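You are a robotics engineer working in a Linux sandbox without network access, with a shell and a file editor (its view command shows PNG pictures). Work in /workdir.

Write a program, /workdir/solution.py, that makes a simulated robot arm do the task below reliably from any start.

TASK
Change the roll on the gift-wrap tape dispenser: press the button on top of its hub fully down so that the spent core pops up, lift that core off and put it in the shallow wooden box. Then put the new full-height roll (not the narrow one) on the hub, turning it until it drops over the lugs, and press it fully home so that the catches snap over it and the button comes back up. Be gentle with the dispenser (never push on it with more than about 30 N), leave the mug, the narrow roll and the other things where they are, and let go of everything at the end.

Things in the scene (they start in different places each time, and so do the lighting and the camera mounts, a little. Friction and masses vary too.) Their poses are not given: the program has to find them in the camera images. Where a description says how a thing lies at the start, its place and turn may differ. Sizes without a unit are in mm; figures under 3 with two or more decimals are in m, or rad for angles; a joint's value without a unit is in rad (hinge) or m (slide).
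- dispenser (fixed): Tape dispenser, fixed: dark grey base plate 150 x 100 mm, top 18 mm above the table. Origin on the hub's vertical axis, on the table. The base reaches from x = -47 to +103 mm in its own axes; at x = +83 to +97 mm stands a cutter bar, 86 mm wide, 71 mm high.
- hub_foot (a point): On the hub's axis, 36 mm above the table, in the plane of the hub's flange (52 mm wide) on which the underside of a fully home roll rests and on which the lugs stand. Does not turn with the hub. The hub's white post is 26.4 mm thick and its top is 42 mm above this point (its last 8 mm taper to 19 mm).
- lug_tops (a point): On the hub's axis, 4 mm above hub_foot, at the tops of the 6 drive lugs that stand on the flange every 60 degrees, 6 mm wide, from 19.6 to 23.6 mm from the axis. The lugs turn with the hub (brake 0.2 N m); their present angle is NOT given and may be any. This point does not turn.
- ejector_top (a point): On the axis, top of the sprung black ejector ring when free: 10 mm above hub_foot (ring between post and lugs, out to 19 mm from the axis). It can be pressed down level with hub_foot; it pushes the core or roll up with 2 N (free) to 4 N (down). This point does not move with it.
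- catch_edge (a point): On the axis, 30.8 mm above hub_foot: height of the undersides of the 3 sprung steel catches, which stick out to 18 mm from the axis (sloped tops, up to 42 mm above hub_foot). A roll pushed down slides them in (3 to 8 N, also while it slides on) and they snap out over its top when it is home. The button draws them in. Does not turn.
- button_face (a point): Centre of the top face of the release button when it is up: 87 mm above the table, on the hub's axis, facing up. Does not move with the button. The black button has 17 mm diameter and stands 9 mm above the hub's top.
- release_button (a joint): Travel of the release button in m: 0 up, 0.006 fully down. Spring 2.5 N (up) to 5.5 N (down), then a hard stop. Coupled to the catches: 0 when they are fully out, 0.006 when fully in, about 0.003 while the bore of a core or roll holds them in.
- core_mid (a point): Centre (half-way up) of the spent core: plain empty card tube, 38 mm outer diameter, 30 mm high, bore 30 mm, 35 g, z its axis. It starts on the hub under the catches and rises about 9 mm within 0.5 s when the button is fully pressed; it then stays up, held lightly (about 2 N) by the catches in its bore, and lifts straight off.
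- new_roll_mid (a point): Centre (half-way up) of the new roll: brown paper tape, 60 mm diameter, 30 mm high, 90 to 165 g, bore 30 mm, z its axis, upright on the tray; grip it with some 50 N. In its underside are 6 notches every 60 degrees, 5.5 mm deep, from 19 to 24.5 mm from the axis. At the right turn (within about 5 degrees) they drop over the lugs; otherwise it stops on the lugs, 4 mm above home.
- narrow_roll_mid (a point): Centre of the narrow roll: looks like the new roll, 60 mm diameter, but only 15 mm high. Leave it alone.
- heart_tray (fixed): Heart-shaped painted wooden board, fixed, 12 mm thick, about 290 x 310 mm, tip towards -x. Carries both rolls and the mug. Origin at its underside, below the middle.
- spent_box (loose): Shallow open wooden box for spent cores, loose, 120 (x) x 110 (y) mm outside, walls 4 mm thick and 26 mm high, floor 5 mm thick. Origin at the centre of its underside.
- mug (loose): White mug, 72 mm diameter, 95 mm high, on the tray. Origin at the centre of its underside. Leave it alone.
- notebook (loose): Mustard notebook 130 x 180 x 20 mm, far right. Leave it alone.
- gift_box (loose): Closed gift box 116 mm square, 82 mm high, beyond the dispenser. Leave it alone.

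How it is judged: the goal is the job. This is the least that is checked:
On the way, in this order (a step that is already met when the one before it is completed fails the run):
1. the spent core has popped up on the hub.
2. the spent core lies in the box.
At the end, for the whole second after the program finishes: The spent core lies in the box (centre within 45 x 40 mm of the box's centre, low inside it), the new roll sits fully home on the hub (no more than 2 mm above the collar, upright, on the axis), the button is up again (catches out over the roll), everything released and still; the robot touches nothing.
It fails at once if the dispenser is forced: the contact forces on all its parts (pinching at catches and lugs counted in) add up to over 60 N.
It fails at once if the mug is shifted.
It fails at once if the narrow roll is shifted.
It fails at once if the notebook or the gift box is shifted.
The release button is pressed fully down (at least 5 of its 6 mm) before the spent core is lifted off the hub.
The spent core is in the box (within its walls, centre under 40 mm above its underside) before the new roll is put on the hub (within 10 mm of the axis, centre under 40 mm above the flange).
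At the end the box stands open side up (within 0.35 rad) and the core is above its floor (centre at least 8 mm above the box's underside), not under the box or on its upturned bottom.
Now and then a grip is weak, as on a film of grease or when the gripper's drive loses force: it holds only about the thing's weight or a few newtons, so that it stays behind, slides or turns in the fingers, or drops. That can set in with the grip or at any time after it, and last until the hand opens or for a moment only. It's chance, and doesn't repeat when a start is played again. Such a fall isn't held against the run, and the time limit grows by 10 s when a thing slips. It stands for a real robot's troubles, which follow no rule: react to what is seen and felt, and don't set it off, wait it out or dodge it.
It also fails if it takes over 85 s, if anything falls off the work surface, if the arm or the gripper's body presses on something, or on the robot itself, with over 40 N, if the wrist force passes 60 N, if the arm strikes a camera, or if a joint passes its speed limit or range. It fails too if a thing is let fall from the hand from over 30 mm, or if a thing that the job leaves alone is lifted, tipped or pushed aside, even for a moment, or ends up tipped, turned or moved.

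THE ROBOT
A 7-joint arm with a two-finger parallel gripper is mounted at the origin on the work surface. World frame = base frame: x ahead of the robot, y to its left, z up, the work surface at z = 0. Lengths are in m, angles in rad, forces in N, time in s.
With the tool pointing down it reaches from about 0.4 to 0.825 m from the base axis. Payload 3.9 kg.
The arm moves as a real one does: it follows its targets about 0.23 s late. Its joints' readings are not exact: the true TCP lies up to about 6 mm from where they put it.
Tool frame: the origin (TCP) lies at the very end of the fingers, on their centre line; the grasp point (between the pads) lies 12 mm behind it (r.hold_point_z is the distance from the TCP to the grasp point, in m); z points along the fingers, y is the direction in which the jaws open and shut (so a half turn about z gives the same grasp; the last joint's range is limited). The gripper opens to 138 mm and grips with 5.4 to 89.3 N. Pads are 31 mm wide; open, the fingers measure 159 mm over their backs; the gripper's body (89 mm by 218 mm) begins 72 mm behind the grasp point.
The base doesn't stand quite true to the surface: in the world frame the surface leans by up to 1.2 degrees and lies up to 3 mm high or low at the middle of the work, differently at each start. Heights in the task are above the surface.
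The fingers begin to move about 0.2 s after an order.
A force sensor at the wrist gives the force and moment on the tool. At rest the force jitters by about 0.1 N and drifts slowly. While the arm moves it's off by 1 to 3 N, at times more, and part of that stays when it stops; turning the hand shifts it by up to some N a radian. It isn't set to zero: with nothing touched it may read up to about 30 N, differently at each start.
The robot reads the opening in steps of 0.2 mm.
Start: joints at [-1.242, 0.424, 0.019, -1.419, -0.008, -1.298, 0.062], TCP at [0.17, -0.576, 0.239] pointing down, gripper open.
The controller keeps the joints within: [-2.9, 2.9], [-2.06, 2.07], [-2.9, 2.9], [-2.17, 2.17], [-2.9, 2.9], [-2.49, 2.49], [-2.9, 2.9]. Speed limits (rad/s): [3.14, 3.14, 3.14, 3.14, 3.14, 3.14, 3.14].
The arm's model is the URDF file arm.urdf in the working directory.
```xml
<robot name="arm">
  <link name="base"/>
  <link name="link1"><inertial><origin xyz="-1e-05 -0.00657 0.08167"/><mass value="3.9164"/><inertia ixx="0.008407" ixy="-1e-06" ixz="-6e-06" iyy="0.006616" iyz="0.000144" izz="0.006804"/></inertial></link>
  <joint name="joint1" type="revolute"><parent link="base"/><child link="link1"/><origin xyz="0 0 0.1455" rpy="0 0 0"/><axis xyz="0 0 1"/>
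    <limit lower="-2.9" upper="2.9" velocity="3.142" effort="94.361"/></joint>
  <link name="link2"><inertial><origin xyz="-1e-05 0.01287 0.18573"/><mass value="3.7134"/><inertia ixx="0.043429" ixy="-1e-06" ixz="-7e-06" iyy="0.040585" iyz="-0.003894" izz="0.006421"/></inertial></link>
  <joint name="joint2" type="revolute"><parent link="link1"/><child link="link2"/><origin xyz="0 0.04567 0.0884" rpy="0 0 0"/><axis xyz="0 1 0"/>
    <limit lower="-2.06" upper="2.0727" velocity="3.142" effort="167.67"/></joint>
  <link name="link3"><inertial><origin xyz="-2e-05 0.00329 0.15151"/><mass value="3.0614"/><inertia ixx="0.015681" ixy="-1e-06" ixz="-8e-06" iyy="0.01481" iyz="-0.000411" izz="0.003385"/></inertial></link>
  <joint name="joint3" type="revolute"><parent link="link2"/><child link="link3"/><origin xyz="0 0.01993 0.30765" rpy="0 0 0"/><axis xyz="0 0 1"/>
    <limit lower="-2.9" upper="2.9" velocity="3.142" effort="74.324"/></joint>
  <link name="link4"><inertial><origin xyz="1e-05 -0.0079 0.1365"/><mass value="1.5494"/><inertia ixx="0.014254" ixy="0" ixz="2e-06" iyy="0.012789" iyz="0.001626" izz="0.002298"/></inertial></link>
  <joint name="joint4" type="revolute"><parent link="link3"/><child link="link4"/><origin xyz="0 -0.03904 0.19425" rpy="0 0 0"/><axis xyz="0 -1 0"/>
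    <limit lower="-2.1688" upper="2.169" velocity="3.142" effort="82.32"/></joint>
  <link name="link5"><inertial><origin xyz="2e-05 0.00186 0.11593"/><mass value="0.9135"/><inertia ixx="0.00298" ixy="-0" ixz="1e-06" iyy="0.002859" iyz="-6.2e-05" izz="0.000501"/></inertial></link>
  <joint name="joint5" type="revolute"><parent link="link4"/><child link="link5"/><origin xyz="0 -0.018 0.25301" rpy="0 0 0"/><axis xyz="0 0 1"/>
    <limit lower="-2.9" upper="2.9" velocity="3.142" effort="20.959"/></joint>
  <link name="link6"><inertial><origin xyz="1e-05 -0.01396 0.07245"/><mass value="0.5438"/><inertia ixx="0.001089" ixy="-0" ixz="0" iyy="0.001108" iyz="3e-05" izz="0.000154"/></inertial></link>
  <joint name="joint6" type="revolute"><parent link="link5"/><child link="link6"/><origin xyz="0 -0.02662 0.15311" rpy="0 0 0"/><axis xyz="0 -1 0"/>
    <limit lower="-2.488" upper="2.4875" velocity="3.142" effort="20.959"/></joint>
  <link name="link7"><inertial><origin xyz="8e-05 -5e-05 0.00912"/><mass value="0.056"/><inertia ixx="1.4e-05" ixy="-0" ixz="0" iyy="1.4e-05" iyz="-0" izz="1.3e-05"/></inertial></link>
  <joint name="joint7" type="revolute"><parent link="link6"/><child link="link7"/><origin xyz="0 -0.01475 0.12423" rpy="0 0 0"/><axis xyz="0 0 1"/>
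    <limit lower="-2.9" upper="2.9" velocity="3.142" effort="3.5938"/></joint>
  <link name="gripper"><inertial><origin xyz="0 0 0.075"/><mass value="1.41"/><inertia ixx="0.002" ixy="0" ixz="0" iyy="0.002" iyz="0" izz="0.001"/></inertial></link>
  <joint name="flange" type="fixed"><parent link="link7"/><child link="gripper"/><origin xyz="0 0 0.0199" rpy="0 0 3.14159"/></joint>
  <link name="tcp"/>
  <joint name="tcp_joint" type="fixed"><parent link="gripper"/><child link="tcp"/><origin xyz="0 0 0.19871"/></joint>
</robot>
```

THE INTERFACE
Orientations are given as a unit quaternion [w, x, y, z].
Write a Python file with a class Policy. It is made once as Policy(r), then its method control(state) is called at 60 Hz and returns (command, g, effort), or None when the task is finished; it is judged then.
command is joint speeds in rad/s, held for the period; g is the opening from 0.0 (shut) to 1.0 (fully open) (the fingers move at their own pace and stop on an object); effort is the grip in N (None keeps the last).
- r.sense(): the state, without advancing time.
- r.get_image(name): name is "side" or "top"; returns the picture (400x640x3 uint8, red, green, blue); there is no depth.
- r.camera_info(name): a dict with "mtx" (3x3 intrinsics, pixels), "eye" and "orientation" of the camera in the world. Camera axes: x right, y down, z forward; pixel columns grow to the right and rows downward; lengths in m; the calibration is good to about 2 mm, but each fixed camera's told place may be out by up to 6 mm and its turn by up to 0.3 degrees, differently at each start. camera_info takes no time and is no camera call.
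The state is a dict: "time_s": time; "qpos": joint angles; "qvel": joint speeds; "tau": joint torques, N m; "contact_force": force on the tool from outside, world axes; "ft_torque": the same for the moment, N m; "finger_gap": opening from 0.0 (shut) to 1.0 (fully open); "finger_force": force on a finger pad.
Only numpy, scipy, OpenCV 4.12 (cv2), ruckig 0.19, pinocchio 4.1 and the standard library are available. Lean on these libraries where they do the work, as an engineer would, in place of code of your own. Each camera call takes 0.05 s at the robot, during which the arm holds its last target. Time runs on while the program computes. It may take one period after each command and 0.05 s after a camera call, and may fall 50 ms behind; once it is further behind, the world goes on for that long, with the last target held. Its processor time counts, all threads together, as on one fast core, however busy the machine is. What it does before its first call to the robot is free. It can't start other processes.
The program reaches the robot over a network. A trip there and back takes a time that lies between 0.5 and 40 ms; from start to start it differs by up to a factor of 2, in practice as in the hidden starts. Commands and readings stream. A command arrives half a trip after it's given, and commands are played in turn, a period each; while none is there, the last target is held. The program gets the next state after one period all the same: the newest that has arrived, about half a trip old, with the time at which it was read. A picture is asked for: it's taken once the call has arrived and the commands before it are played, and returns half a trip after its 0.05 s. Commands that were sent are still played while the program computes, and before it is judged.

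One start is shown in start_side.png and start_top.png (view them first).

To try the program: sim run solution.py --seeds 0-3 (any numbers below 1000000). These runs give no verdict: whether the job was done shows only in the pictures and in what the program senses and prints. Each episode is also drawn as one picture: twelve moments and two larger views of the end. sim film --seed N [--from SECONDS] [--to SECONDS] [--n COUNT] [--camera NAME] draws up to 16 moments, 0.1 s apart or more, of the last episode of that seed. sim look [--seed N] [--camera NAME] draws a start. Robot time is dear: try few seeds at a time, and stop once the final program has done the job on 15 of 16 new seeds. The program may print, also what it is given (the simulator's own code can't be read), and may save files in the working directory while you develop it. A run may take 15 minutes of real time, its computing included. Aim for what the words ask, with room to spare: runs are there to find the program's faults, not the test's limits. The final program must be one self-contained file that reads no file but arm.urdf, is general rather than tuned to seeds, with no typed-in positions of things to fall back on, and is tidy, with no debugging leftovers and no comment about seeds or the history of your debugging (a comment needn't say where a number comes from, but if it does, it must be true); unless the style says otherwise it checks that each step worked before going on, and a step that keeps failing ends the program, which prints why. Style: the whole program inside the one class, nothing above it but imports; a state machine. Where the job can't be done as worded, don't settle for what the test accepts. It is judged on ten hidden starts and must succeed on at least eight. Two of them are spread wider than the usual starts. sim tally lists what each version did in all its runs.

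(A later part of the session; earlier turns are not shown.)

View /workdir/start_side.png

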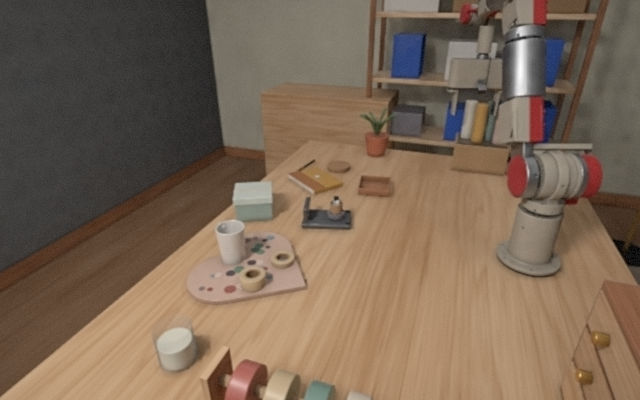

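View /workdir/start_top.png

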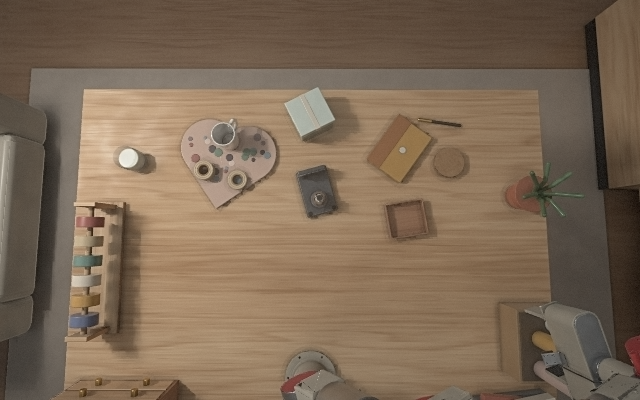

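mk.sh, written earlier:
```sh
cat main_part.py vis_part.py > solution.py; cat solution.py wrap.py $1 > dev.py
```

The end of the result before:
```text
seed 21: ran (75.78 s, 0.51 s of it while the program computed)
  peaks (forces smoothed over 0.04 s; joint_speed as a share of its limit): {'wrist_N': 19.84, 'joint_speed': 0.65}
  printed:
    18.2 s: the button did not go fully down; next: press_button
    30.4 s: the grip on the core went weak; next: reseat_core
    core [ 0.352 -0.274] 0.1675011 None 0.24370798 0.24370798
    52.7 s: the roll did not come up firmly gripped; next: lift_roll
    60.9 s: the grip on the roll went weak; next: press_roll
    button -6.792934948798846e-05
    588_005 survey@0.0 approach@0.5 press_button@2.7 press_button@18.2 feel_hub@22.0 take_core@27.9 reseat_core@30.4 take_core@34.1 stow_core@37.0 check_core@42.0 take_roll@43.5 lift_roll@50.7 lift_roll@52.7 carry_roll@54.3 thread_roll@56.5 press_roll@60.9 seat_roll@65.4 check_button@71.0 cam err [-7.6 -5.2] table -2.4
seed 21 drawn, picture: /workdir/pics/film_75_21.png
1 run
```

```bash
cd /workdir; sed -i "/print('/d" main_part.py vis_part.py; sh mk.sh; cat -n solution.py | sed -n 1,420p | cut -c4-; awk 'length>120{print FILENAME":"FNR}' solution.py
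```

```bash
cd /workdir; sleep 1; sed -n '421,$p' solution.py
```

```text
  1	from collections import Counter, deque
  2	
  3	import cv2
  4	import numpy as np
  5	import pinocchio as pin
  6	import ruckig
  7	from scipy import ndimage
  8	from scipy.optimize import lsq_linear
  9	from scipy.spatial.transform import Rotation
 10	
 11	
 12	class Policy:
 13	    """Changes the roll on the tape dispenser.
 14	
 15	    A state machine: each state is a generator that yields once per control period and
 16	    returns the name of the next state. The cameras give rough places; the hub's axis and
 17	    all heights that matter are then found by touch. The tool always points down, so a
 18	    pose is (x, y, z, yaw). Units are m, rad, N and s.
 19	    """
 20	
 21	    DT = 1 / 60
 22	    MAX_VISITS = 5              # a state entered more often than this ends the program
 23	
 24	    # The robot
 25	    START_JOINTS = (-1.242, 0.424, 0.019, -1.419, -0.008, -1.298, 0.062)
 26	    FULL_GAP = 0.138
 27	    FINGER_THICKNESS, PAD_WIDTH = 0.0105, 0.031
 28	    BODY_SIZE, BODY_OFFSET = (0.089, 0.218), -0.016     # a connector sticks out on the tool's -x side
 29	    SENSOR_HEIGHT = 0.21        # above the fingertips
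 30	    LAG = 0.098                 # the arm follows its target through two lags of this length
 31	    JOINT_SPEED = 2.9
 32	    REACH = 0.8
 33	    MOVED_JOINTS = [0, 1, 3, 4, 5, 6]
 34	    YAW_RANGE = 2.5             # either way from the arm's heading
 35	    LIGHT_GRIP, CORE_GRIP, ROLL_GRIP = 5.4, 20.0, 50.0
 36	
 37	    # The things (heights above the table)
 38	    BASE_SIZE, BASE_TOP, HUB_OFFSET = (0.150, 0.100), 0.018, 0.028
 39	    CUTTER_END = 0.090 + 0.043j     # from the hub, in the dispenser's axes
 40	    FLANGE_WIDTH, FLANGE_TOP, EJECTOR_TOP = 0.052, 0.036, 0.046
 41	    BUTTON_WIDTH, BUTTON_TOP, BUTTON_TRAVEL = 0.017, 0.087, 0.006
 42	    CORE_WIDTH, CORE_HEIGHT = 0.038, 0.030
 43	    ROLL_WIDTH, ROLL_HEIGHT, BORE = 0.060, 0.030, 0.030
 44	    BOX_SIZE, BOX_TOP, BOX_FLOOR = (0.120, 0.110), 0.026, 0.005
 45	    TRAY_TOP, GIFT_TOP, MUG_TOP, MUG_RADIUS = 0.012, 0.082, 0.107, 0.036
 46	
 47	    CARRY_HEIGHT = 0.125        # of the fingertips: whatever they hold clears the button
 48	    LOW_CARRY_HEIGHT = 0.049    # of the fingertips: the roll clears the tray and the base plate
 49	    SHALLOW_BITES = (0.008, 0.014)      # how far the fingertips reach down the roll in its two grips,
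 50	    DEEP_BITES = (0.019, 0.022)         # and down a fallen one, which may lean on an edge
 51	    ROLL_FEELER = 0.034         # the opening that puts the fingertips on a roll's top face
 52	    ROLL_OPENING, CORE_OPENING = 0.084, 0.070
 53	    CELL = 0.002                # of the grid on which the pictures are searched
 54	
 55	    def __init__(self, r):
 56	        self.r = r
 57	        self.model = pin.buildModelFromUrdf("arm.urdf")
 58	        self.data = self.model.createData()
 59	        self.tcp_frame = self.model.getFrameId("tcp")
 60	        self.grid = np.dstack(np.mgrid[0.25:0.9:self.CELL, -0.6:0.65:self.CELL])
 61	
 62	        self.q = np.array(self.START_JOINTS)        # the joint target, as the arm integrates it
 63	        self.parked = self._forward(self.q, 0.0)
 64	        self.pose = self.parked.copy()              # where the tool is meant to be
 65	        self.lead = np.zeros(4)     # added to the pose, to cancel the arm's lag
 66	        self.opening, self.effort = self.FULL_GAP, self.LIGHT_GRIP
 67	        self.raw_wrenches = deque(maxlen=8)
 68	        self.wrench_zero = np.zeros(6)
 69	        self.turning_bias = 0j      # the part of the sideways offset that turns with the hand
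 70	        self.bias_slope = np.zeros(6)               # the axial offsets' change per radian of yaw
 71	        self.table = 0.0            # height of the table at the hub, as the arm reads it
 72	        self.camera_error = np.zeros(2)
 73	        self.roll_fell = False
 74	        self.failure = None
 75	        self.machine = self._run()
 76	
 77	    def control(self, state):
 78	        self.state = state
 79	        self.tcp = self._forward(state["qpos"], self.pose[3])
 80	        self.gap = state["finger_gap"] * self.FULL_GAP
 81	        self.raw_wrenches.append(np.r_[state["contact_force"], state["ft_torque"]])
 82	        try:
 83	            next(self.machine)
 84	        except StopIteration:
 85	            return None
 86	        speeds = (self._inverse(self.pose + self.lead) - self.q) / self.DT
 87	        speeds /= max(1.0, np.abs(speeds).max() / self.JOINT_SPEED)
 88	        self.q = self.q + speeds * self.DT
 89	        return speeds, self.opening / self.FULL_GAP, self.effort
 90	
 91	    def _run(self):
 92	        name, visits = "survey", Counter()
 93	        while name != "done":
 94	            visits[name] += 1
 95	            if visits[name] > self.MAX_VISITS:
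 96	                print(f"Giving up: '{name}' keeps failing ({self.failure}).")
 97	                break
 98	            name = yield from getattr(self, "_state_" + name)()
 99	        yield from self._withdraw()
100	
101	    def _retry(self, why, name):
102	        self.failure = why
103	        print(f"{self.state['time_s']:.1f} s: {why}; next: {name}")
104	        return name
105	
106	    # ------------------------------------------------------------------ states
107	
108	    def _state_survey(self):
109	        """Find everything in the pictures, with the arm still out of the way."""
110	        top, side = self._view("top"), self._view("side")
111	        self.first_view = top
112	        dispenser, self.box = self._find_dispenser(top), self._find_box(top)
113	        self.mug = self._find_mug(top)
114	        rolls = self._find_rolls(top, self.mug)
115	        tallness = [self._tallness(side, xy) for xy in rolls]
116	        yield
117	        if dispenser is None or self.box is None:
118	            return self._retry("the dispenser or the box is not seen", "survey")
119	        if abs(tallness[0] - tallness[1]) < 0.005:
120	            return self._retry("the two rolls cannot be told apart", "survey")
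121	        tall = int(np.argmax(tallness))
122	        self.roll = self._refine_roll(top, rolls[tall], self.TRAY_TOP)
123	        self.narrow_roll = rolls[1 - tall]
124	        away = self.mug - np.mean(rolls, axis=0)            # the handle is somewhere on the mug's far side
125	        self.other_things = [(self.mug + 0.035 * away / np.linalg.norm(away), 0.045),
126	                             *self._find_pale_things(top, self.mug)]
127	        self.hub_seen, self.dispenser_yaw = dispenser
128	        self.hub = self.hub_seen.copy()
129	        return "approach"
130	
131	    def _state_approach(self):
132	        self.opening = 0.0
133	        yaw = self._heading(self.hub) - np.pi / 4
134	        yield from self._travel([*self.hub, self.BUTTON_TOP + 0.05, yaw], self._at_hub(self.BUTTON_TOP + 0.016, yaw))
135	        return "press_button"
136	
137	    def _state_press_button(self):
138	        """Press with the shut fingertips down to the hard stop, which also gives the hub's height."""
139	        yield from self._hover(self.BUTTON_TOP + 0.015, 0.0)
140	        touched = yield from self._touch(self.table + self.BUTTON_TOP - 0.015, 0.015)
141	        if touched is not None and (yield from self._push(11.0, touched - 0.009, 0.010)):
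142	            yield from self._wait(0.4)
143	            if touched - self.tcp[2] > self.BUTTON_TRAVEL - 0.0015:
144	                self.button_up = touched
145	                self.table = self.tcp[2] - (self.BUTTON_TOP - self.BUTTON_TRAVEL)
146	                return "feel_hub"
147	        yield from self._rise(self.BUTTON_TOP + 0.015)
148	        if not (yield from self._centre_on(self.CORE_WIDTH, self.FLANGE_TOP + 0.016, 0.1)):
149	            return self._retry("the hub is not where it was seen", "press_button")
150	        return self._retry("the button did not go fully down", "press_button")
151	
152	    def _state_feel_hub(self):
153	        """Find the hub's axis by closing the fingers lightly on its flange."""
154	        yield from self._rise(self.BUTTON_TOP + 0.008)
155	        if not (yield from self._centre_on(self.FLANGE_WIDTH, self.FLANGE_TOP - 0.006, 0.086)):
156	            return self._retry("the hub's flange is not felt", "feel_hub")
157	        self.camera_error = self.hub - self.hub_seen
158	        return "take_core"
159	
160	    def _state_take_core(self):
161	        """Lift the popped-up core straight off the hub. The open fingers are over or around it."""
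162	        yield from self._move(self._at_hub(self.EJECTOR_TOP + 0.006), speed=0.1)
163	        yield from self._tare()
164	        if not (yield from self._grip(self.CORE_WIDTH, self.CORE_GRIP)):
165	            return self._retry("no core on the hub", "find_core")
166	        start = self.tcp[2]
167	        if not (yield from self._pull(12.0, start + 0.022, 0.03)):
168	            firm = self._firm()
169	            yield from self._release(self.CORE_OPENING)
170	            if firm:
171	                return self._retry("the core is still under the catches", "press_button")
172	            return self._retry("the grip on the core went weak",
173	                               "take_core" if self.tcp[2] < start + 0.012 else "reseat_core")
174	        yield from self._move(self._at_hub(self.CARRY_HEIGHT), speed=0.15)
175	        yield from self._wait(0.1)
176	        return "stow_core" if self._holding() else self._retry("the core slid out of the fingers", "reseat_core")
177	
178	    def _state_stow_core(self):
179	        """Carry the core to the box and let go of it on the floor."""
180	        box = self.box[:2] + self.camera_error
181	        yaw = self._reachable_yaw(self.pose[3], box)
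182	        yield from self._move([*box, self.table + self.CARRY_HEIGHT - 0.025, yaw],
183	                              [*box, self.table + self.BOX_FLOOR + self.CORE_HEIGHT + 0.006, yaw],
184	                              speed=0.3, carrying=True)
185	        if self._holding():
186	            yield from self._tare()
187	            yield from self._push(3.0, self.table - 0.008, 0.022, gain=0.01)
188	        if not self._holding():
189	            return self._retry("the core slid out of the fingers", "find_core")
190	        yield from self._release(self.gap + 0.014)
191	        yield from self._lift_off()
192	        yield from self._rise(self.CARRY_HEIGHT)
193	        return "check_core"
194	
195	    def _state_check_core(self):
196	        """From above the new roll, where the arm does not hide the box, see that the core is in it."""
197	        self.opening = self.ROLL_FEELER
198	        yield from self._travel([*(self.roll + self.camera_error), self.table + self.CARRY_HEIGHT + 0.01,
199	                                 self._roll_yaws()[0][0]])
200	        core = self._find_core(self._view("top"), self._distance(self.box) < 0.07)
201	        if core is None or not self._in_box(core[0]):
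202	            return self._retry("the core is not seen in the box", "find_core")
203	        return "take_roll"
204	
205	    def _state_find_core(self):
206	        top = yield from self._look_again()
207	        box = self._find_box(top)
208	        self.box = self.box if box is None else box
209	        allowed = self._distance(np.zeros(2)) < self.REACH
210	        for xy, radius in ((self.hub_seen, 0.03), (self.mug, 0.05), (self.roll, 0.04), (self.narrow_roll, 0.04)):
211	            allowed &= self._distance(xy) > radius
212	        self.core = self._find_core(top, allowed)
213	        if self.core is None:
214	            yield from self._travel(self._at_hub(self.CARRY_HEIGHT, self._heading(self.hub)))
215	            return "reseat_core"
216	        return "take_roll" if self._in_box(self.core[0]) else "pick_up_core"
217	
218	    def _state_reseat_core(self):
219	        """The core is still on the hub, at some height: slide it down to the ejector ring."""
220	        yield from self._hover(self.BUTTON_TOP + 0.025, self.CORE_WIDTH - 0.009)
221	        yield from self._tare()
222	        yield from self._push(10.0, self.table + self.EJECTOR_TOP + self.CORE_HEIGHT + 0.002, 0.022, gain=0.004)
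223	        yield from self._lift_off()
224	        yield from self._release(self.CORE_OPENING)
225	        return "take_core"
226	
227	    def _state_pick_up_core(self):
228	        """Pick up a fallen core, standing or lying."""
229	        seen, axis = self.core
230	        xy = seen + self.camera_error
231	        heading = self._heading(xy)
232	        yaws = heading + np.radians(np.arange(-90, 91, 5))
233	        merit = np.minimum(self._room(seen, yaws, self._fingers(self.CORE_OPENING), self._tall_things()), 0.012)
234	        mug = [(self.mug, self.MUG_RADIUS)]
235	        merit += np.minimum(self._room(seen, yaws, self.BODY_SIZE, mug, self.BODY_OFFSET), 0.015)
236	        if axis is not None:
237	            merit += 0.004 * np.cos(4 * (yaws - axis)) + 0.001 * np.cos(2 * (yaws - axis))
238	        yaw = yaws[np.argmax(merit - 0.0005 * np.abs(yaws - heading))]
239	        floor = self._floor_at(seen)
240	        self.opening = self.CORE_OPENING
241	        yield from self._travel([*xy, self.table + self.CARRY_HEIGHT, yaw], [*xy, self.table + floor + 0.052, yaw])
242	        if (yield from self._touch(self.table + floor + 0.011, 0.025)) is not None:
243	            yield from self._lift_off(0.001)
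244	        if not (yield from self._grip(self.CORE_HEIGHT - 0.002, self.CORE_GRIP, spread=0.02)):
245	            return self._retry("the fallen core was missed", "find_core")
246	        yield from self._rise(self.CARRY_HEIGHT + 0.005)
247	        return "stow_core" if self._holding() else self._retry("the core slid out of the fingers", "find_core")
248	
249	    def _state_take_roll(self):
250	        """Feel for the top of the roll, centre it with a light grip, then grip it from another
251	        side. Both grips are high up, so that the hand's body stays above the mug."""
252	        xy = self.roll + self.camera_error
253	        yaws, roomy = self._roll_yaws()
254	        first_bite, self.bite = self.DEEP_BITES if self.roll_fell and roomy else self.SHALLOW_BITES
255	        top = self.table + self._floor_at(self.roll) + self.ROLL_HEIGHT
256	        self.opening = self.ROLL_FEELER
257	        yield from self._travel([*xy, self.table + self.CARRY_HEIGHT + 0.01, yaws[0]], [*xy, top + 0.018, yaws[0]])
258	        top = yield from self._touch(top - (0.026 if self.roll_fell else 0.014), 0.018)
259	        if top is None:
260	            return self._retry("the roll is not where it was seen", "find_roll")
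261	        self.roll_top = top
262	        yield from self._lift_off()
263	        if not (yield from self._grip_roll(first_bite, 12.0)):
264	            return self._retry("the roll was missed", "find_roll")
265	        yield from self._release(self.ROLL_OPENING)
266	        yield from self._move([*self.pose[:3], yaws[1]])
267	        return "lift_roll"
268	
269	    def _state_lift_roll(self):
270	        if not (yield from self._grip_roll(self.bite, self.ROLL_GRIP)):
271	            return self._retry("the roll was missed", "find_roll")
272	        start = self.tcp[2]
273	        if (yield from self._pull(15.0, start + 0.012, 0.03)):
274	            return "carry_roll"
275	        yield from self._push(4.0, start + 0.003, 0.02, gain=0.01, as_long_as=self._holding)
276	        return self._retry("the roll did not come up firmly gripped", "lift_roll")
277	
278	    def _state_carry_roll(self):
279	        """Carry the roll low, where a fall cannot overturn it, and climb only beside the dispenser."""
280	        start, yaw = self.pose.copy(), self._reachable_yaw(self.pose[3], self.hub)
281	        route, over_narrow_roll = self._low_route(start[:2] - self.camera_error)
282	        low = max(self.roll_top + 0.007, self.table + self.LOW_CARRY_HEIGHT) + 0.016 * over_narrow_roll
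283	        high = self.table + self.CARRY_HEIGHT + (0.0 if route else 0.015)
284	        legs = [[*start[:2], low, start[3]]] + [[*(xy + self.camera_error), low, yaw] for xy in route]
285	        legs += [[*legs[-1][:2], high, legs[-1][3]], [*self.hub, high, yaw]]
286	        yield from self._move(*legs, speed=0.25, carrying=True)
287	        if not self._holding():
288	            return self._retry("the roll slid out of the fingers", "find_roll")
289	        return "thread_roll"
290	
291	    def _state_find_roll(self):
292	        top = yield from self._look_again()
293	        xy = self._find_fallen_roll(top)
294	        if xy is None:
295	            return self._retry("no upright roll is seen", "find_roll")
296	        if np.linalg.norm(xy - self.hub_seen) < 0.02:
297	            yield from self._travel(self._at_hub(self.CARRY_HEIGHT + 0.01, self._heading(self.hub)))
298	            return "press_roll"
299	        self.roll, self.roll_fell = xy, True
300	        return "take_roll"
301	
302	    def _state_thread_roll(self):
303	        """Lower the roll over the post and the catches, as far as the ejector ring."""
304	        underside = self.ROLL_HEIGHT - self.bite
305	        seat = self.table + self.EJECTOR_TOP + underside
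306	        above = self.BUTTON_TOP + underside + (0.018 if self.roll_fell else 0.008)
307	        along_pads = np.array([np.cos(self.pose[3]), np.sin(self.pose[3])])
308	        for shift in (0.0, 0.006, -0.006, 0.012, -0.012):
309	            yield from self._move([*(self.hub + shift * along_pads), self.table + above, self.pose[3]], speed=0.1)
310	            yield from self._tare()
311	            yield from self._push(16.0, seat, 0.022, give=True, as_long_as=self._holding)
312	            firm, short = self._firm(), self.tcp[2] - seat
313	            if firm and short < 0.008:
314	                return "seat_roll"
315	            if not firm or short < 0.024:
316	                yield from self._release(self.ROLL_OPENING)
317	                yield from self._rise(self.CARRY_HEIGHT + 0.01)
318	                return self._retry("the roll jams on the post" if firm else "the grip on the roll went weak",
319	                                   "press_roll")
320	            yield from self._rise(above)
321	        return self._retry("the roll does not go over the post", "thread_roll")
322	
323	    def _state_seat_roll(self):
324	        """Grip the roll afresh on the hub's axis, turn it until it drops over the lugs, and push it home."""
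325	        yield from self._release(self.ROLL_OPENING)
326	        height = self.EJECTOR_TOP + 0.011
327	        if self.pose[2] < self.table + height + 0.001:      # come from above, so that no joint reverses under load
328	            yield from self._rise(height + 0.012)
329	            yield from self._tare(0.0)
330	        yield from self._move(self._at_hub(height), speed=0.05)
331	        yield from self._tare(0.2)
332	        if not (yield from self._grip(self.ROLL_WIDTH, self.ROLL_GRIP)):
333	            return self._retry("no roll on the hub", "find_roll")
334	        floor = self.table + self.FLANGE_TOP + 0.003
335	        met = yield from self._push(5.0, floor, 0.008, gain=0.002, as_long_as=self._firm)
336	        dropped = met and (yield from self._turn_in(floor))
337	        home = dropped and (yield from self._push(18.0, floor, 0.008, as_long_as=self._firm))
338	        yield from self._wait(0.25 * home)
339	        firm = self._firm()
340	        yield from self._release(self.ROLL_OPENING)
341	        if home:
342	            return "check_button"
343	        if not firm:
344	            return self._retry("the grip on the roll went weak", "seat_roll")
345	        yield from self._rise(self.BUTTON_TOP + (0.0 if met else 0.02))
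346	        return self._retry("the roll has not gone home", "press_roll")
347	
348	    def _state_press_roll(self):
349	        """From above the roll, push it down with the fingertips on its top face and see how far it goes."""
350	        yield from self._hover(max(self.pose[2] - self.table, self.BUTTON_TOP + 0.006), 0.042)
351	        home = self.table + self.FLANGE_TOP + self.ROLL_HEIGHT
352	        if (yield from self._touch(home - 0.004, 0.025)) is None:
353	            return self._retry("no roll on the hub", "find_roll")
354	        yield from self._push(18.0, home - 0.004, 0.015)
355	        yield from self._wait(0.25)
356	        height = self.tcp[2] - home
357	        yield from self._lift_off()
358	        return "check_button" if height < 0.002 else "seat_roll"
359	
360	    def _state_check_button(self):
361	        """The button is fully up only if the catches have snapped out over the roll."""
362	        yield from self._hover(self.BUTTON_TOP + 0.006, 0.0)
363	        touched = yield from self._touch(self.button_up - 0.0045, 0.008)
364	        if touched is not None and abs(touched - self.button_up) < 0.0015:
365	            return "done"
366	        return self._retry("the catches are not out", "press_roll")
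367	
368	    # ------------------------------------------------------------------ skills
369	
370	    def _centre_on(self, width, height, opening):
371	        """Close lightly on a round part of the hub from two sides; the arm gives way until it
372	        is centred. The quarter turn between also shows how the force offset turns with the hand."""
373	        yield from self._release(opening)
374	        heading = self._heading(self.hub)
375	        yaws = (self.pose[3], self.pose[3] + np.copysign(np.pi / 2, heading - self.pose[3]))
376	        offsets, felt = {}, {}
377	        for yaw in 2 * yaws:
378	            yield from self._move(self._at_hub(height, yaw), speed=0.2)
379	            yield from self._tare(0.25)
380	            offsets[yaw] = np.mean(self.raw_wrenches, axis=0)
381	            jaws = np.array([-np.sin(yaw), np.cos(yaw)])
382	            yield from self._grip(width, self.LIGHT_GRIP)
383	            for _ in range(3):
384	                pull = self._wrench()[:2] @ jaws
385	                slack = np.sign(pull) * np.clip((self.gap - width) / 2, 0, 0.012)
386	                self.hub += jaws * ((self.tcp[:2] - self.hub) @ jaws + slack)
387	                if abs(pull) < 2.5:
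388	                    break
389	                yield from self._move(self._at_hub(height), speed=0.05)
390	                yield from self._wait(0.2)
391	            felt[yaw] = abs(self.gap - width) < 0.003
392	            yield from self._release(opening - 0.008)
393	            if sum(felt.values()) == 2:
394	                break
395	        else:
396	            return False
397	        change = offsets[yaws[1]] - offsets[yaws[0]]
398	        self.turning_bias = complex(*change[:2]) / (np.exp(1j * yaws[1]) - np.exp(1j * yaws[0]))
399	        self.bias_slope = change * [0, 0, 1, 0, 0, 1] / (yaws[1] - yaws[0])
400	        return True
401	
402	    def _grip_roll(self, bite, effort):
403	        """Put the fingers down beside the roll, shifting over if one lands on it, and close them."""
404	        yield from self._release(self.ROLL_OPENING)
405	        jaws = np.array([-np.sin(self.pose[3]), np.cos(self.pose[3])])
406	        for _ in range(3):
407	            if (yield from self._touch(self.roll_top - bite + 0.001, 0.022)) is None:
408	                return (yield from self._grip(self.ROLL_WIDTH, effort))
409	            if self.tcp[2] < self.roll_top - 0.007:     # on something low beside the roll
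410	                yield from self._lift_off(0.0005)
411	                return (yield from self._grip(self.ROLL_WIDTH, effort))
412	            yield from self._wait(0.1)
413	            shift = 0.008 * jaws * self._touching_side(jaws)
414	            yield from self._lift_off()
415	            yield from self._move(self.pose + [*shift, 0, 0])
416	        return False
417	
418	    def _turn_in(self, floor):
419	        """Turn the roll on the lugs, pressing too lightly for friction to take the hub along, until
420	        the hub's brake is felt or for well over one lug pitch. True if it seems to be over the lugs."""
solution.py:857
solution.py:882
solution.py:899
solution.py:929
```

```text
        start = self.tcp.copy()
        rate = np.copysign(0.35, self._heading(self.hub) - start[3])
        moments = deque([0.0] * 8, maxlen=8)
        turned, sunk, braked = 0.0, False, False
        while turned < 80 and not braked and self.tcp[2] > floor and self._firm():
            down = np.clip(0.0012 * (6.5 - self._wrench()[2]), -0.002, 0.008)
            yield from self._drift([0, 0, -down, rate])
            moments.append(self._wrench(1)[5])
            turned, sunk = np.degrees(abs(self.tcp[3] - start[3])), self.tcp[2] < start[2] - 0.002
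            braked = abs(np.mean(moments)) > (0.15 if sunk else 0.18) and (sunk or turned < 15)
        self.lead[:] = 0
        return sunk or braked

    def _hover(self, height, opening):
        """Bring the fingertips to a height over the hub, clear of the button, with this opening."""
        if self.pose[2] < self.table + height - 0.001:
            yield from self._rise(height)
        self.opening, self.effort = opening, self.LIGHT_GRIP
        yield from self._move(self._at_hub(height))
        yield from self._release(opening)

    def _rise(self, height):
        yield from self._move([*self.pose[:2], max(self.pose[2], self.table + height), self.pose[3]], speed=0.25)

    def _withdraw(self):
        if self.gap > 0.02:
            yield from self._release(min(self.gap + 0.016, self.FULL_GAP))
        yield from self._rise(self.CARRY_HEIGHT + 0.02)
        yield from self._wait(0.3)

    def _look_again(self):
        """Take the arm back out of the picture, as it was for the first one."""
        if self._holding() or self.pose[2] < self.table + self.BUTTON_TOP:
            yield from self._release(max(self.gap + 0.012, self.opening))
        yield from self._rise(self.CARRY_HEIGHT + 0.02)
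        yield from self._travel(self.parked)
        return self._view("top")

    def _grip(self, width, effort, spread=0.0):
        """Close on a thing; true if it is `width` wide, or up to `spread` wider. The fingers are
        sent only a little further, so that they cannot pinch the hub if the thing slips out."""
        self.opening, self.effort = width - 0.009, effort
        yield from self._wait(0.25)
        for _ in range(35):
            if self._firm() or not self._holding():
                break
            yield
        yield from self._wait(0.15)
        return self._holding() and self.gap < width + spread + 0.004

    def _holding(self):
        return self.gap > self.opening + 0.004

    def _firm(self):
        return self.state["finger_force"] > 0.7 * self.effort

    def _release(self, opening):
        """Set the opening and wait for the fingers to get there."""
        self.opening = opening
        for _ in range(70):
            if abs(self.gap - opening) < 0.002:
                break
            yield

    def _touch(self, floor, speed):
        """Go down until the fingertips touch; the height at which they did, or None."""
        yield from self._tare(0.05)
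        height = None
        while height is None and self.tcp[2] > floor:
            yield from self._drift([0, 0, -speed, 0])
            if self.state["finger_force"] > 0.2 or self._wrench()[2] > 5.0:
                height = self.tcp[2]
        self.lead[:] = 0
        return height

    def _touching_side(self, jaws):
        """+1 or -1: the finger, along the direction `jaws`, that has come down on something."""
        wrench = self._wrench()
        moment = wrench[3:] + np.cross([0, 0, self.SENSOR_HEIGHT], wrench[:3])
        return np.sign(moment[0] * jaws[1] - moment[1] * jaws[0])

    def _lift_off(self, distance=0.003):
        """Go up until the arm has really moved: its joints stick for a while when they reverse."""
        ceiling, limit = self.tcp[2] + distance, self.pose[2] + distance + 0.03
        while self.tcp[2] < ceiling and self.pose[2] < limit:
            yield from self._drift([0, 0, 0.03, 0])
        self.pose[2], self.lead[:] = ceiling + 0.003, 0

    def _push(self, force, floor, speed, gain=0.0015, give=False, as_long_as=lambda: True):
        """Go down until the force is met (true) or the floor is reached (false).
        With `give` the hand yields sideways."""
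        while self.tcp[2] > floor and self.pose[2] > floor - 0.012 and as_long_as():
            felt = self._wrench()
            if felt[2] > force:
                break
            sideways = self._give_way(felt) if give else (0, 0)
            yield from self._drift([*sideways, -np.clip(gain * (force - felt[2]), 0.003, speed), 0])
        self.lead[:] = 0
        return self._wrench()[2] > force

    def _pull(self, force, ceiling, speed):
        """Go up to the ceiling (true), unless that takes more than the force or the grip goes weak (false)."""
        while self.tcp[2] < ceiling and self._wrench()[2] > -force and self._firm():
            yield from self._drift([0, 0, speed, 0])
        self.lead[:] = 0
        if self.tcp[2] < ceiling:
            self.pose[2] = self.tcp[2]
        return self.tcp[2] >= ceiling

    @staticmethod
    def _give_way(force):
        """A sideways speed that yields to the sideways force."""
        size = max(np.linalg.norm(force[:2]), 1e-6)
        return force[:2] / size * np.clip(0.0012 * (size - 1.0), 0.0, 0.012)

    def _tare(self, settle=0.1):
        for _ in range(40):
            if np.linalg.norm(self.tcp[:3] - self.pose[:3]) < 0.002:
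                break
            yield
        yield from self._wait(settle + 0.1)
        self.wrench_zero = self.wrench_zero + self._wrench(self.raw_wrenches.maxlen)

    def _wrench(self, samples=3):
        turning = self.turning_bias * np.exp(1j * self.tcp[3])
        mean = np.mean(list(self.raw_wrenches)[-samples:], axis=0)
        return mean - [turning.real, turning.imag, 0, 0, 0, 0] - self.bias_slope * self.tcp[3] - self.wrench_zero

    # ------------------------------------------------------------------ geometry, in places as seen

    @staticmethod
    def _local(xy, origin, yaw):
        z = complex(*(xy - origin[:2])) * np.exp(-1j * yaw)
        return np.array([z.real, z.imag]).T

    def _in_box(self, xy):
        return np.all(np.abs(self._local(xy, self.box, self.box[2])) < np.array(self.BOX_SIZE) / 2 - 0.016)

    def _floor_at(self, xy):
        """Height of what a thing at xy stands on."""
        on_base = np.abs(self._local(xy, self.hub_seen, self.dispenser_yaw) - [self.HUB_OFFSET, 0])
        if np.all(on_base < np.array(self.BASE_SIZE) / 2):
            return self.BASE_TOP
        return self.TRAY_TOP if np.linalg.norm(xy - self.mug) < 0.2 else 0.0

    def _tall_things(self):
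        """Discs (centre, radius) that cover what the fingers could meet beside a thing."""
        def along(origin, yaw, a, b):
            points = (np.linspace(a, b, 12) * np.exp(1j * yaw))
            return [(origin[:2] + [z.real, z.imag], 0.007) for z in points]

        discs = [(self.mug, self.MUG_RADIUS), (self.narrow_roll, self.ROLL_WIDTH / 2),
                 (self.hub_seen, self.FLANGE_WIDTH / 2), *self.other_things]
        discs += along(self.hub_seen, self.dispenser_yaw, self.CUTTER_END, self.CUTTER_END.conjugate())
        corner = complex(*self.BOX_SIZE) / 2
        corners = [corner, -corner.conjugate(), -corner, corner.conjugate(), corner]
        for a, b in zip(corners, corners[1:]):
            discs += along(self.box, self.box[2], a, b)
        return discs

    def _fingers(self, opening):
        return self.PAD_WIDTH, opening + 2 * self.FINGER_THICKNESS

    def _room(self, xy, yaws, size, discs, offset=0.0):
        """For each yaw, the gap between the discs and a rectangle that turns with the tool at xy."""
        gaps = []
        for centre, radius in discs:
            outside = np.abs(self._local(centre, xy, yaws) - [offset, 0]) - np.array(size) / 2
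            gaps.append(np.linalg.norm(np.maximum(outside, 0), axis=1) - radius)
        return np.min(gaps, axis=0)

    def _roll_yaws(self):
        """Two yaws at least 60 degrees apart for gripping the roll, with the hand as clear as can be of
        the things around it, and whether there is room to turn between them with the hand low."""
        yaws = self._heading(self.roll) + np.radians(np.arange(-130, 131, 5))
        fingers = self._fingers(self.ROLL_OPENING)
        mug, narrow_roll, *others = self._tall_things()
        tall = np.minimum(self._room(self.roll, yaws, fingers, [mug, *others]), 0.025)
        narrow = np.minimum(self._room(self.roll, yaws, fingers, [narrow_roll]), 0.02)
        body = np.minimum(self._room(self.roll, yaws, self.BODY_SIZE, [mug], self.BODY_OFFSET), 0.015)

        def least(room, pair):
            return room[min(pair):max(pair) + 1].min()

        def low_room(pair):
            return min(least(body, pair), least(narrow, pair))

        def merit(pair):
            first, second = pair
            return (3 * least(tall, pair) + narrow[second] + 0.3 * narrow[first] + body[second]
                    + 2 * self.roll_fell * low_room(pair)
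                    + 0.0005 * abs(second - first) - 0.002 * abs(yaws[first] - self.pose[3]))

        best = max(((a, b) for a in range(len(yaws)) for b in range(len(yaws)) if 12 <= abs(a - b) <= 18), key=merit)
        return yaws[list(best)], low_room(best) > 0.01

    def _low_route(self, start):
        """Waypoints that lead the held roll between the tall things to a place beside the hub (none if
        there is no room), and whether they pass over the narrow roll for want of a way round it."""
        mug, narrow_roll, *others = self._tall_things()
        free = np.ones(self.grid.shape[:2], np.uint8)
        for centre, radius in (mug, *others):
            row, column = self._cell(centre)
            cv2.circle(free, (int(column), int(row)), round(radius / self.CELL), 0, -1)
        room = cv2.distanceTransform(free, cv2.DIST_L2, cv2.DIST_MASK_PRECISE) * self.CELL
        reach = self._distance(np.zeros(2))
        room[(reach < 0.41) | (reach > self.REACH)] = 0

        ends = np.outer((0.1, 0.14), np.exp(1j * np.radians(np.arange(0, 360, 15)))).reshape(-1, 1)
        ends = self.hub_seen + np.dstack([ends.real, ends.imag])
        bends = 0.025 * np.mgrid[-8:9, -8:9].reshape(2, -1).T
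        vias = (start + ends) / 2 + bends
        share = np.linspace(0, 1, 20)[:, None, None, None]
        cells = self._cell(np.vstack([start + share * (vias - start), vias + share * (ends - vias)]))
        rooms, beside = room[cells], self._distance(narrow_roll[0])[cells] - narrow_roll[1]
        cost = (np.linalg.norm(vias - start, axis=2) + np.linalg.norm(vias - ends, axis=2) + 0.03 * bends.any(axis=1)
                + 4 * np.linalg.norm(ends - self.hub_seen, axis=2)
                + 10 * (np.maximum(0.075 - rooms, 0) + np.maximum(0.07 - beside, 0)).mean(axis=0))
        over = beside.min(axis=0) < 0.048
        cost = np.where(rooms.min(axis=0) < np.clip(rooms[0] - 0.001, 0.047, 0.064), np.inf, cost + 0.5 * over)
        end, via = np.unravel_index(np.argmin(cost), cost.shape)
        if np.isinf(cost[end, via]) or np.linalg.norm(start - self.hub_seen) < 0.12:
            return [], False
        return [vias[end, via], ends[end, 0]] if bends[via].any() else [ends[end, 0]], over[end, via]

    # ------------------------------------------------------------------ motion

    def _at_hub(self, height, yaw=None):
        return [*self.hub, self.table + height, self.pose[3] if yaw is None else yaw]

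    @staticmethod
    def _heading(xy):
        return np.arctan2(xy[1], xy[0])

    def _reachable_yaw(self, yaw, xy):
        heading = self._heading(xy)
        return np.clip(yaw, heading - self.YAW_RANGE, heading + self.YAW_RANGE)

    def _travel(self, *waypoints):
        """A long move with an empty hand, which swings round the base if the straight way is too near it."""
        goal = np.array(waypoints[0])
        if np.linalg.norm(np.linspace(self.pose[:2], goal[:2], 20), axis=1).min() < 0.37:
            via = (self.pose + goal) / 2
            via[:2] *= 0.46 / np.linalg.norm(via[:2])
            waypoints = (via, *waypoints)
        yield from self._move(*waypoints)

    def _move(self, *waypoints, speed=0.5, carrying=False):
        """Straight moves through the waypoints, with slightly rounded corners.
        If a carried thing leaves the fingers, only the leg under way is finished."""
        legs, start, begin = [], self.pose.copy(), 0.0
        origin = start
        for goal in np.array(waypoints, float):
            request = ruckig.InputParameter(4)
            request.target_position = goal - start
            request.max_velocity = [speed] * 3 + [1.7]
            request.max_acceleration = [1.1] * 3 + [4.0]
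            request.max_jerk = [6.0] * 3 + [25.0]
            request.synchronization = ruckig.Synchronization.Phase
            leg = ruckig.Trajectory(4)
            ruckig.Ruckig(4).calculate(request, leg)
            legs.append((begin, leg))
            start, begin = goal, begin + max(leg.duration - 0.15, 0.0)
        t = 0.0
        while t < max(begin + leg.duration for begin, leg in legs):
            t += self.DT
            if carrying and not self._holding():
                legs = [(begin, leg) for begin, leg in legs if begin <= t]
            p, v, a = np.sum([leg.at_time(np.clip(t - begin, 0, leg.duration)) for begin, leg in legs], axis=0)
            self.pose, self.lead = origin + p, 2 * self.LAG * v + self.LAG ** 2 * a
            yield
        self.lead[:] = 0

    def _drift(self, velocity):
        self.pose = self.pose + np.multiply(velocity, self.DT)
        self.lead = np.multiply(velocity, 1.6 * self.LAG)
        yield

    def _wait(self, seconds):
        for _ in range(round(seconds / self.DT)):
            yield

    def _forward(self, q, near):
        """The pose for these joints, with the yaw taken within half a turn of `near`."""
        pin.framesForwardKinematics(self.model, self.data, np.asarray(q))
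        frame = self.data.oMf[self.tcp_frame]
        yaw = np.arctan2(frame.rotation[1, 0], frame.rotation[0, 0])
        return np.r_[frame.translation, near + (yaw - near + np.pi) % (2 * np.pi) - np.pi]

    def _inverse(self, pose):
        """Joints for a pose, from the present target on, with the third joint left as it is.
        At a joint limit the tool keeps its place and leans instead."""
        turn = pin.rpy.rpyToMatrix(np.pi, 0.0, pose[3])
        weights = np.array([1, 1, 1, 0.05, 0.05, 0.05])
        moved, q = self.MOVED_JOINTS, self.q.copy()
        low, high = self.model.lowerPositionLimit[moved] + 0.015, self.model.upperPositionLimit[moved] - 0.015
        for _ in range(2):
            jacobian = pin.computeFrameJacobian(self.model, self.data, q, self.tcp_frame, pin.LOCAL_WORLD_ALIGNED)
            frame = pin.updateFramePlacement(self.model, self.data, self.tcp_frame)
            error = np.r_[pose[:3] - frame.translation, pin.log3(turn @ frame.rotation.T)]
            bounds = np.maximum(low - q[moved], -0.2), np.minimum(high - q[moved], 0.2)
            q[moved] += lsq_linear(weights[:, None] * jacobian[:, moved], weights * error, bounds, method="bvls").x
        return q

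    # ------------------------------------------------------------------ vision

    def _view(self, name):
        """A picture as brightness and two chroma maps, which shadows barely change."""
        info = self.r.camera_info(name)
        rgb = np.mean([self.r.get_image(name) for _ in range(2)], axis=0, dtype=np.float32)
        log = np.log(rgb + 2.0)
        red = log[..., 0] - log[..., 1]
        turn = Rotation.from_quat(info["orientation"], scalar_first=True).as_matrix()
        return {"rgb": rgb, "light": log[..., 1].copy(), "red": red,
                "yellow": log[..., 1] - log[..., 2] - 0.6 * red,
                "eye": np.asarray(info["eye"]), "lens": turn @ np.asarray(info["mtx"]).T}

    @staticmethod
    def _project(view, points):
        p = (points - view["eye"]) @ view["lens"]
        return (p[..., :2] / p[..., 2:]).astype(np.float32)

    def _plan(self, view, image, z):
        """The image resampled on the work area's grid, in the plane at height z."""
        points = np.dstack([self.grid, np.full(self.grid.shape[:2], z)])
        return cv2.remap(image, self._project(view, points), None, cv2.INTER_LINEAR,
                         borderMode=cv2.BORDER_REPLICATE)

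    def _ring_mean(self, plan, inner, outer):
        n = int(outer / self.CELL) + 1
        radius = np.hypot(*np.mgrid[-n:n + 1, -n:n + 1]) * self.CELL
        kernel = ((radius >= inner) & (radius <= outer)).astype(np.float32)
        return cv2.filter2D(plan, -1, kernel / kernel.sum())

    def _peak(self, score, allowed):
        score = np.where(allowed, score, -np.inf)
        cell = np.unravel_index(np.argmax(score), score.shape)
        return self.grid[cell].copy(), score[cell]

    def _cell(self, xy):
        """Grid indices of points."""
        cells = np.round((xy - self.grid[0, 0]) / self.CELL).astype(int)
        return tuple(np.moveaxis(np.clip(cells, 0, np.array(self.grid.shape[:2]) - 1), -1, 0))

    def _distance(self, xy):
        return np.linalg.norm(self.grid - xy[:2], axis=2)

    def _find_rectangle(self, plan, levels, size):
        """(x, y, yaw) of the region above any of the levels that is most like a rectangle of this size, or None."""
        best, least = None, 0.04
        disc = cv2.getStructuringElement(cv2.MORPH_ELLIPSE, (7, 7))
        for level in levels:
            mask = cv2.morphologyEx(ndimage.binary_fill_holes(plan > level).astype(np.uint8), cv2.MORPH_OPEN, disc)
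            for outline in cv2.findContours(mask, cv2.RETR_EXTERNAL, cv2.CHAIN_APPROX_SIMPLE)[0]:
                points = (self.grid[outline[:, 0, 1], outline[:, 0, 0]] * 1000).astype(np.float32)
                centre, sides, degrees = cv2.minAreaRect(points)
                unfilled = 1 - cv2.contourArea(points) / max(np.prod(sides), 1)
                misfit = np.abs(np.sort(sides)[::-1] / 1000 - size).sum() + 0.05 * unfilled
                if misfit < least:
                    yaw = np.radians(degrees + 90 * (sides[0] < sides[1]))
                    best, least = np.array([centre[0] / 1000, centre[1] / 1000, yaw]), misfit
        return best

    @staticmethod
    def _cylinder(xy, radius, low, high):
        a = np.linspace(0, 2 * np.pi, 32, endpoint=False)
        return np.vstack([np.c_[xy[0] + radius * np.cos(a), xy[1] + radius * np.sin(a), np.full(32, z)]
                          for z in (low, high)])

    @staticmethod
    def _block(pose, size, height):
        corners = np.array([[x, y, z] for x in (-0.5, 0.5) for y in (-0.5, 0.5) for z in (0, 1)])
        return Rotation.from_euler("z", pose[2]).apply(corners * [*size, height]) + [pose[0], pose[1], 0]

    def _contrast(self, view, image, solid, shifts, cap=0.12):
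        """How much higher the image is just inside a convex solid's outline than just
        outside it (of a colour image: how different), for each shift of that outline in pixels."""
        hull = cv2.convexHull(self._project(view, solid))[:, 0]
        hull = np.vstack([hull, hull[:1]])
        steps = np.diff(hull, axis=0)
        run = np.r_[0, np.cumsum(np.linalg.norm(steps, axis=1))]
        at = (np.arange(96) + 0.5) / 96 * run[-1]
        rim = np.c_[np.interp(at, run, hull[:, 0]), np.interp(at, run, hull[:, 1])]
        along = steps[np.searchsorted(run, at) - 1]
        out = along[:, ::-1] * [1, -1] / np.linalg.norm(along, axis=1, keepdims=True)
        rims = rim + shifts[:, None]
        inside, outside = (cv2.remap(image, (rims + k * out).astype(np.float32), None, cv2.INTER_LINEAR,
                                     borderMode=cv2.BORDER_REPLICATE) for k in (-1.1, 1.1))
        step = inside - outside if image.ndim == 2 else np.linalg.norm(inside - outside, axis=2)
        return cap * np.tanh(step / cap).mean(axis=1)

    def _nearby(self, view, xy, z, reach, step):
        """Places within reach of xy, and how many pixels a thing at height z moves if it is put there."""
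        places = xy[:2] + np.mgrid[-reach:reach + 1e-6:step, -reach:reach + 1e-6:step].reshape(2, -1).T
        pixels = self._project(view, np.c_[places, np.full(len(places), z)])
        return places, pixels - self._project(view, np.r_[xy[:2], z])

    def _find_dispenser(self, top):
        """The hub's place and the dispenser's yaw, from the grey base plate
        and the core and button near one end of it."""
        greyness = -top["red"] - top["yellow"] - 0.1 * top["light"]
        grey, light = (self._plan(top, image, self.BASE_TOP) for image in (greyness, top["light"]))
        plan = (cv2.GaussianBlur(grey, (0, 0), 1.0) - np.median(grey)) * (light < np.median(light) - 0.1)
        pose = self._find_rectangle(plan, (0.08, 0.12, 0.17, 0.23, 0.3), self.BASE_SIZE)
        if pose is None:
            return None
        z = self.FLANGE_TOP + self.CORE_HEIGHT
        warmth = self._ring_mean(self._plan(top, top["red"], z), 0, 0.02)
        ends = [(pose[:2] - self.HUB_OFFSET * np.array([np.cos(yaw), np.sin(yaw)]), yaw)
                for yaw in (pose[2], pose[2] + np.pi)]
        xy, yaw = max(ends, key=lambda end: warmth[self._distance(end[0]) < 0.004].mean())
        places, shifts = self._nearby(top, xy, z, 0.012, 0.0005)
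        rim = self._cylinder(xy, self.CORE_WIDTH / 2 + 0.001, z, z)
        button = self._cylinder(xy, self.BUTTON_WIDTH / 2, self.BUTTON_TOP - 0.009, self.BUTTON_TOP)
        score = (self._contrast(top, top["light"] + 3 * top["red"], rim, shifts, cap=0.5)
                 + self._contrast(top, -top["light"], button, shifts, cap=0.5))
        return places[np.argmax(score)], yaw

    def _find_box(self, top):
        """(x, y, yaw) of the red-brown box."""
        brown = top["red"] - 0.5 * top["yellow"]
        plan = cv2.GaussianBlur(self._plan(top, brown, 0.02), (0, 0), 1.0)
        pose = self._find_rectangle(plan - np.median(plan), (0.04, 0.06, 0.08, 0.11, 0.15), self.BOX_SIZE)
        if pose is None:
            return None
        places, shifts = self._nearby(top, pose, self.BOX_TOP, 0.018, 0.0015)
        yaws = pose[2] + np.array([0, np.pi / 2])
        scores = [self._contrast(top, brown, self._block([*pose[:2], yaw], self.BOX_SIZE, self.BOX_TOP), shifts)
                  for yaw in yaws]
        turn, place = np.unravel_index(np.argmax(scores), np.shape(scores))
        return np.r_[places[place], yaws[turn]]

    def _around(self, plan, radius):
        """For every cell, the plan's values at 16 points on a circle around it."""
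        size = plan.shape[::-1]
        angles = np.linspace(0, 2 * np.pi, 16, endpoint=False)
        return np.array([cv2.warpAffine(plan, np.array([[1, 0, -dx], [0, 1, -dy]]), size, borderMode=cv2.BORDER_REPLICATE)
                         for dx, dy in np.c_[np.cos(angles), np.sin(angles)] * radius / self.CELL])

    def _find_mug(self, top):
        """The mug's place, from its white rim around a colourless inside."""
        red, light = (self._plan(top, top[k], self.MUG_TOP) for k in ("red", "light"))
        rim = self._around(light, 0.034)
        ridge = np.tanh(4 * (rim - self._around(light, 0.026))).mean(axis=0)
        pale = np.tanh(8 * (np.median(red) - self._ring_mean(red, 0, 0.036)))
        bright = np.tanh(4 * (rim.mean(axis=0) - np.median(light) + 0.2))
        return self._peak(ridge + pale + 0.5 * bright, True)[0]

    def _find_pale_things(self, top, mug):
        """Discs along the outlines of large pale things other than the mug, such as the gift box."""
        red, light = (self._plan(top, top[k], self.GIFT_TOP) for k in ("red", "light"))
        pale = (red < np.median(red) - 0.1) & (light > np.median(light) - 0.1) & (self._distance(mug) > 0.06)
        pale = cv2.morphologyEx(pale.astype(np.uint8), cv2.MORPH_OPEN, np.ones((13, 13), np.uint8))
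        outlines = cv2.findContours(pale, cv2.RETR_EXTERNAL, cv2.CHAIN_APPROX_NONE)[0]
        return [(self.grid[row, column], 0.015) for outline in outlines for column, row in outline[::8, 0]]

    def _ring_score(self, top, z, mug):
        """How much each cell looks like the middle of a roll's top face at height z:
        an even ring, a little yellower than the tray, all round a darker bore."""
        red, yellow, light = (self._plan(top, top[k], z) for k in ("red", "yellow", "light"))
        near = self._distance(mug) < 0.13
        tan = np.minimum(yellow - np.percentile(yellow[near], 20), 0.08) - np.abs(red - np.median(red[near]) + 0.025) / 2
        ring = self._around(cv2.GaussianBlur(light, (0, 0), 1.0), 0.022)
        bore = np.tanh(4 * (ring - self._around(light, 0.011))).mean(axis=0)
        return bore - ring.std(axis=0) + 10 * (self._ring_mean(tan, 0.018, 0.027) - 0.08)

    def _find_rolls(self, top, mug):
        """Rough places of the two rolls, which share the tray with the mug."""
        score = self._ring_score(top, self.TRAY_TOP + 0.022, mug)
        allowed = (self._distance(mug) > 0.06) & (self._distance(mug) < 0.26)
        first = self._peak(score, allowed)[0]
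        return first, self._peak(score, allowed & (self._distance(first) > 0.055))[0]

    def _tallness(self, side, xy):
        """How much better the side view of the roll near xy fits a full-height roll than a narrow one."""
        shifts = np.mgrid[-7:7.1:0.5, -7:7.1:0.5].reshape(2, -1).T
        scores = []
        for z in (self.TRAY_TOP + self.ROLL_HEIGHT, self.TRAY_TOP + self.ROLL_HEIGHT / 2):
            body = self._contrast(side, side["yellow"], self._cylinder(xy, self.ROLL_WIDTH / 2, self.TRAY_TOP, z), shifts)
            bore = self._contrast(side, side["red"], self._cylinder(xy, self.BORE / 2, z, z), shifts)
            scores.append(np.max(body + 0.5 * bore))
        return scores[0] - scores[1]

    def _refine_roll(self, top, xy, floor):
        """Place of an upright full-height roll, from the outer and inner edges of its top face."""
        z = floor + self.ROLL_HEIGHT
        places, shifts = self._nearby(top, xy, z, 0.008, 0.0005)
        body = self._contrast(top, top["yellow"], self._cylinder(xy, self.ROLL_WIDTH / 2, floor, z), shifts)
        bore = self._contrast(top, -top["light"], self._cylinder(xy, self.BORE / 2, z, z), shifts, cap=0.5)
        return places[np.argmax(body + 0.5 * bore)]

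    def _change(self, top):
        """The change in log colour since the first picture, and on the grid the strength of its
        sharp part, without soft shadows or the flicker along edges that were there before."""
        now, before = np.log(top["rgb"] + 25), np.log(self.first_view["rgb"] + 25)
        new = now - np.clip(now, cv2.erode(before, None), cv2.dilate(before, None))
        detail = cv2.GaussianBlur(new, (0, 0), 0.7) - cv2.GaussianBlur(new, (0, 0), 2.0)
        return now - before, self._plan(top, np.linalg.norm(detail, axis=2), 0.025)

    def _find_core(self, top, allowed):
        """(place, yaw of its axis or None if it stands) of the core off the hub, or None."""
        change, edges = self._change(top)
        edges[self._distance(self.hub_seen) < 0.028] = 0
        xy, strength = self._peak(self._ring_mean(edges, 0, 0.024), allowed)
        floor = self._floor_at(xy)
        places, shifts = self._nearby(top, xy, floor + self.CORE_HEIGHT, 0.02, 0.002)
        radius, top_z = self.CORE_WIDTH / 2, floor + self.CORE_HEIGHT
        scores = {None: 0.5 * (self._contrast(top, change, self._cylinder(xy, radius, floor, top_z), shifts, 0.3)
                               + self._contrast(top, change, self._cylinder(xy, self.BORE / 2, top_z, top_z), shifts, 0.3))}
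        lying = self._cylinder((0, 0), radius, -self.CORE_HEIGHT / 2, self.CORE_HEIGHT / 2)[:, ::-1]
        for axis in np.radians(np.arange(0, 180, 15)):
            solid = Rotation.from_euler("z", axis).apply(lying) + [*xy, floor + radius]
            scores[axis] = self._contrast(top, change, solid, shifts, 0.3)
        axis = max(scores, key=lambda k: scores[k].max())
        if strength < 0.025 or scores[axis].max() < 0.13:
            return None
        return places[np.argmax(scores[axis])], axis

    def _find_fallen_roll(self, top):
        """The new roll's place after it has left the fingers, or None."""
        changed = self._ring_mean(self._change(top)[1], 0, 0.03) > 0.02
        allowed = ((changed | (self._distance(self.roll) < 0.02))
                   & (self._distance(self.narrow_roll) > 0.04) & (self._distance(self.box) > 0.06))
        xy, score = self._peak(self._ring_score(top, self.TRAY_TOP + self.ROLL_HEIGHT, self.mug), allowed)
        return self._refine_roll(top, xy, self._floor_at(xy)) if score > 0.45 else None
```

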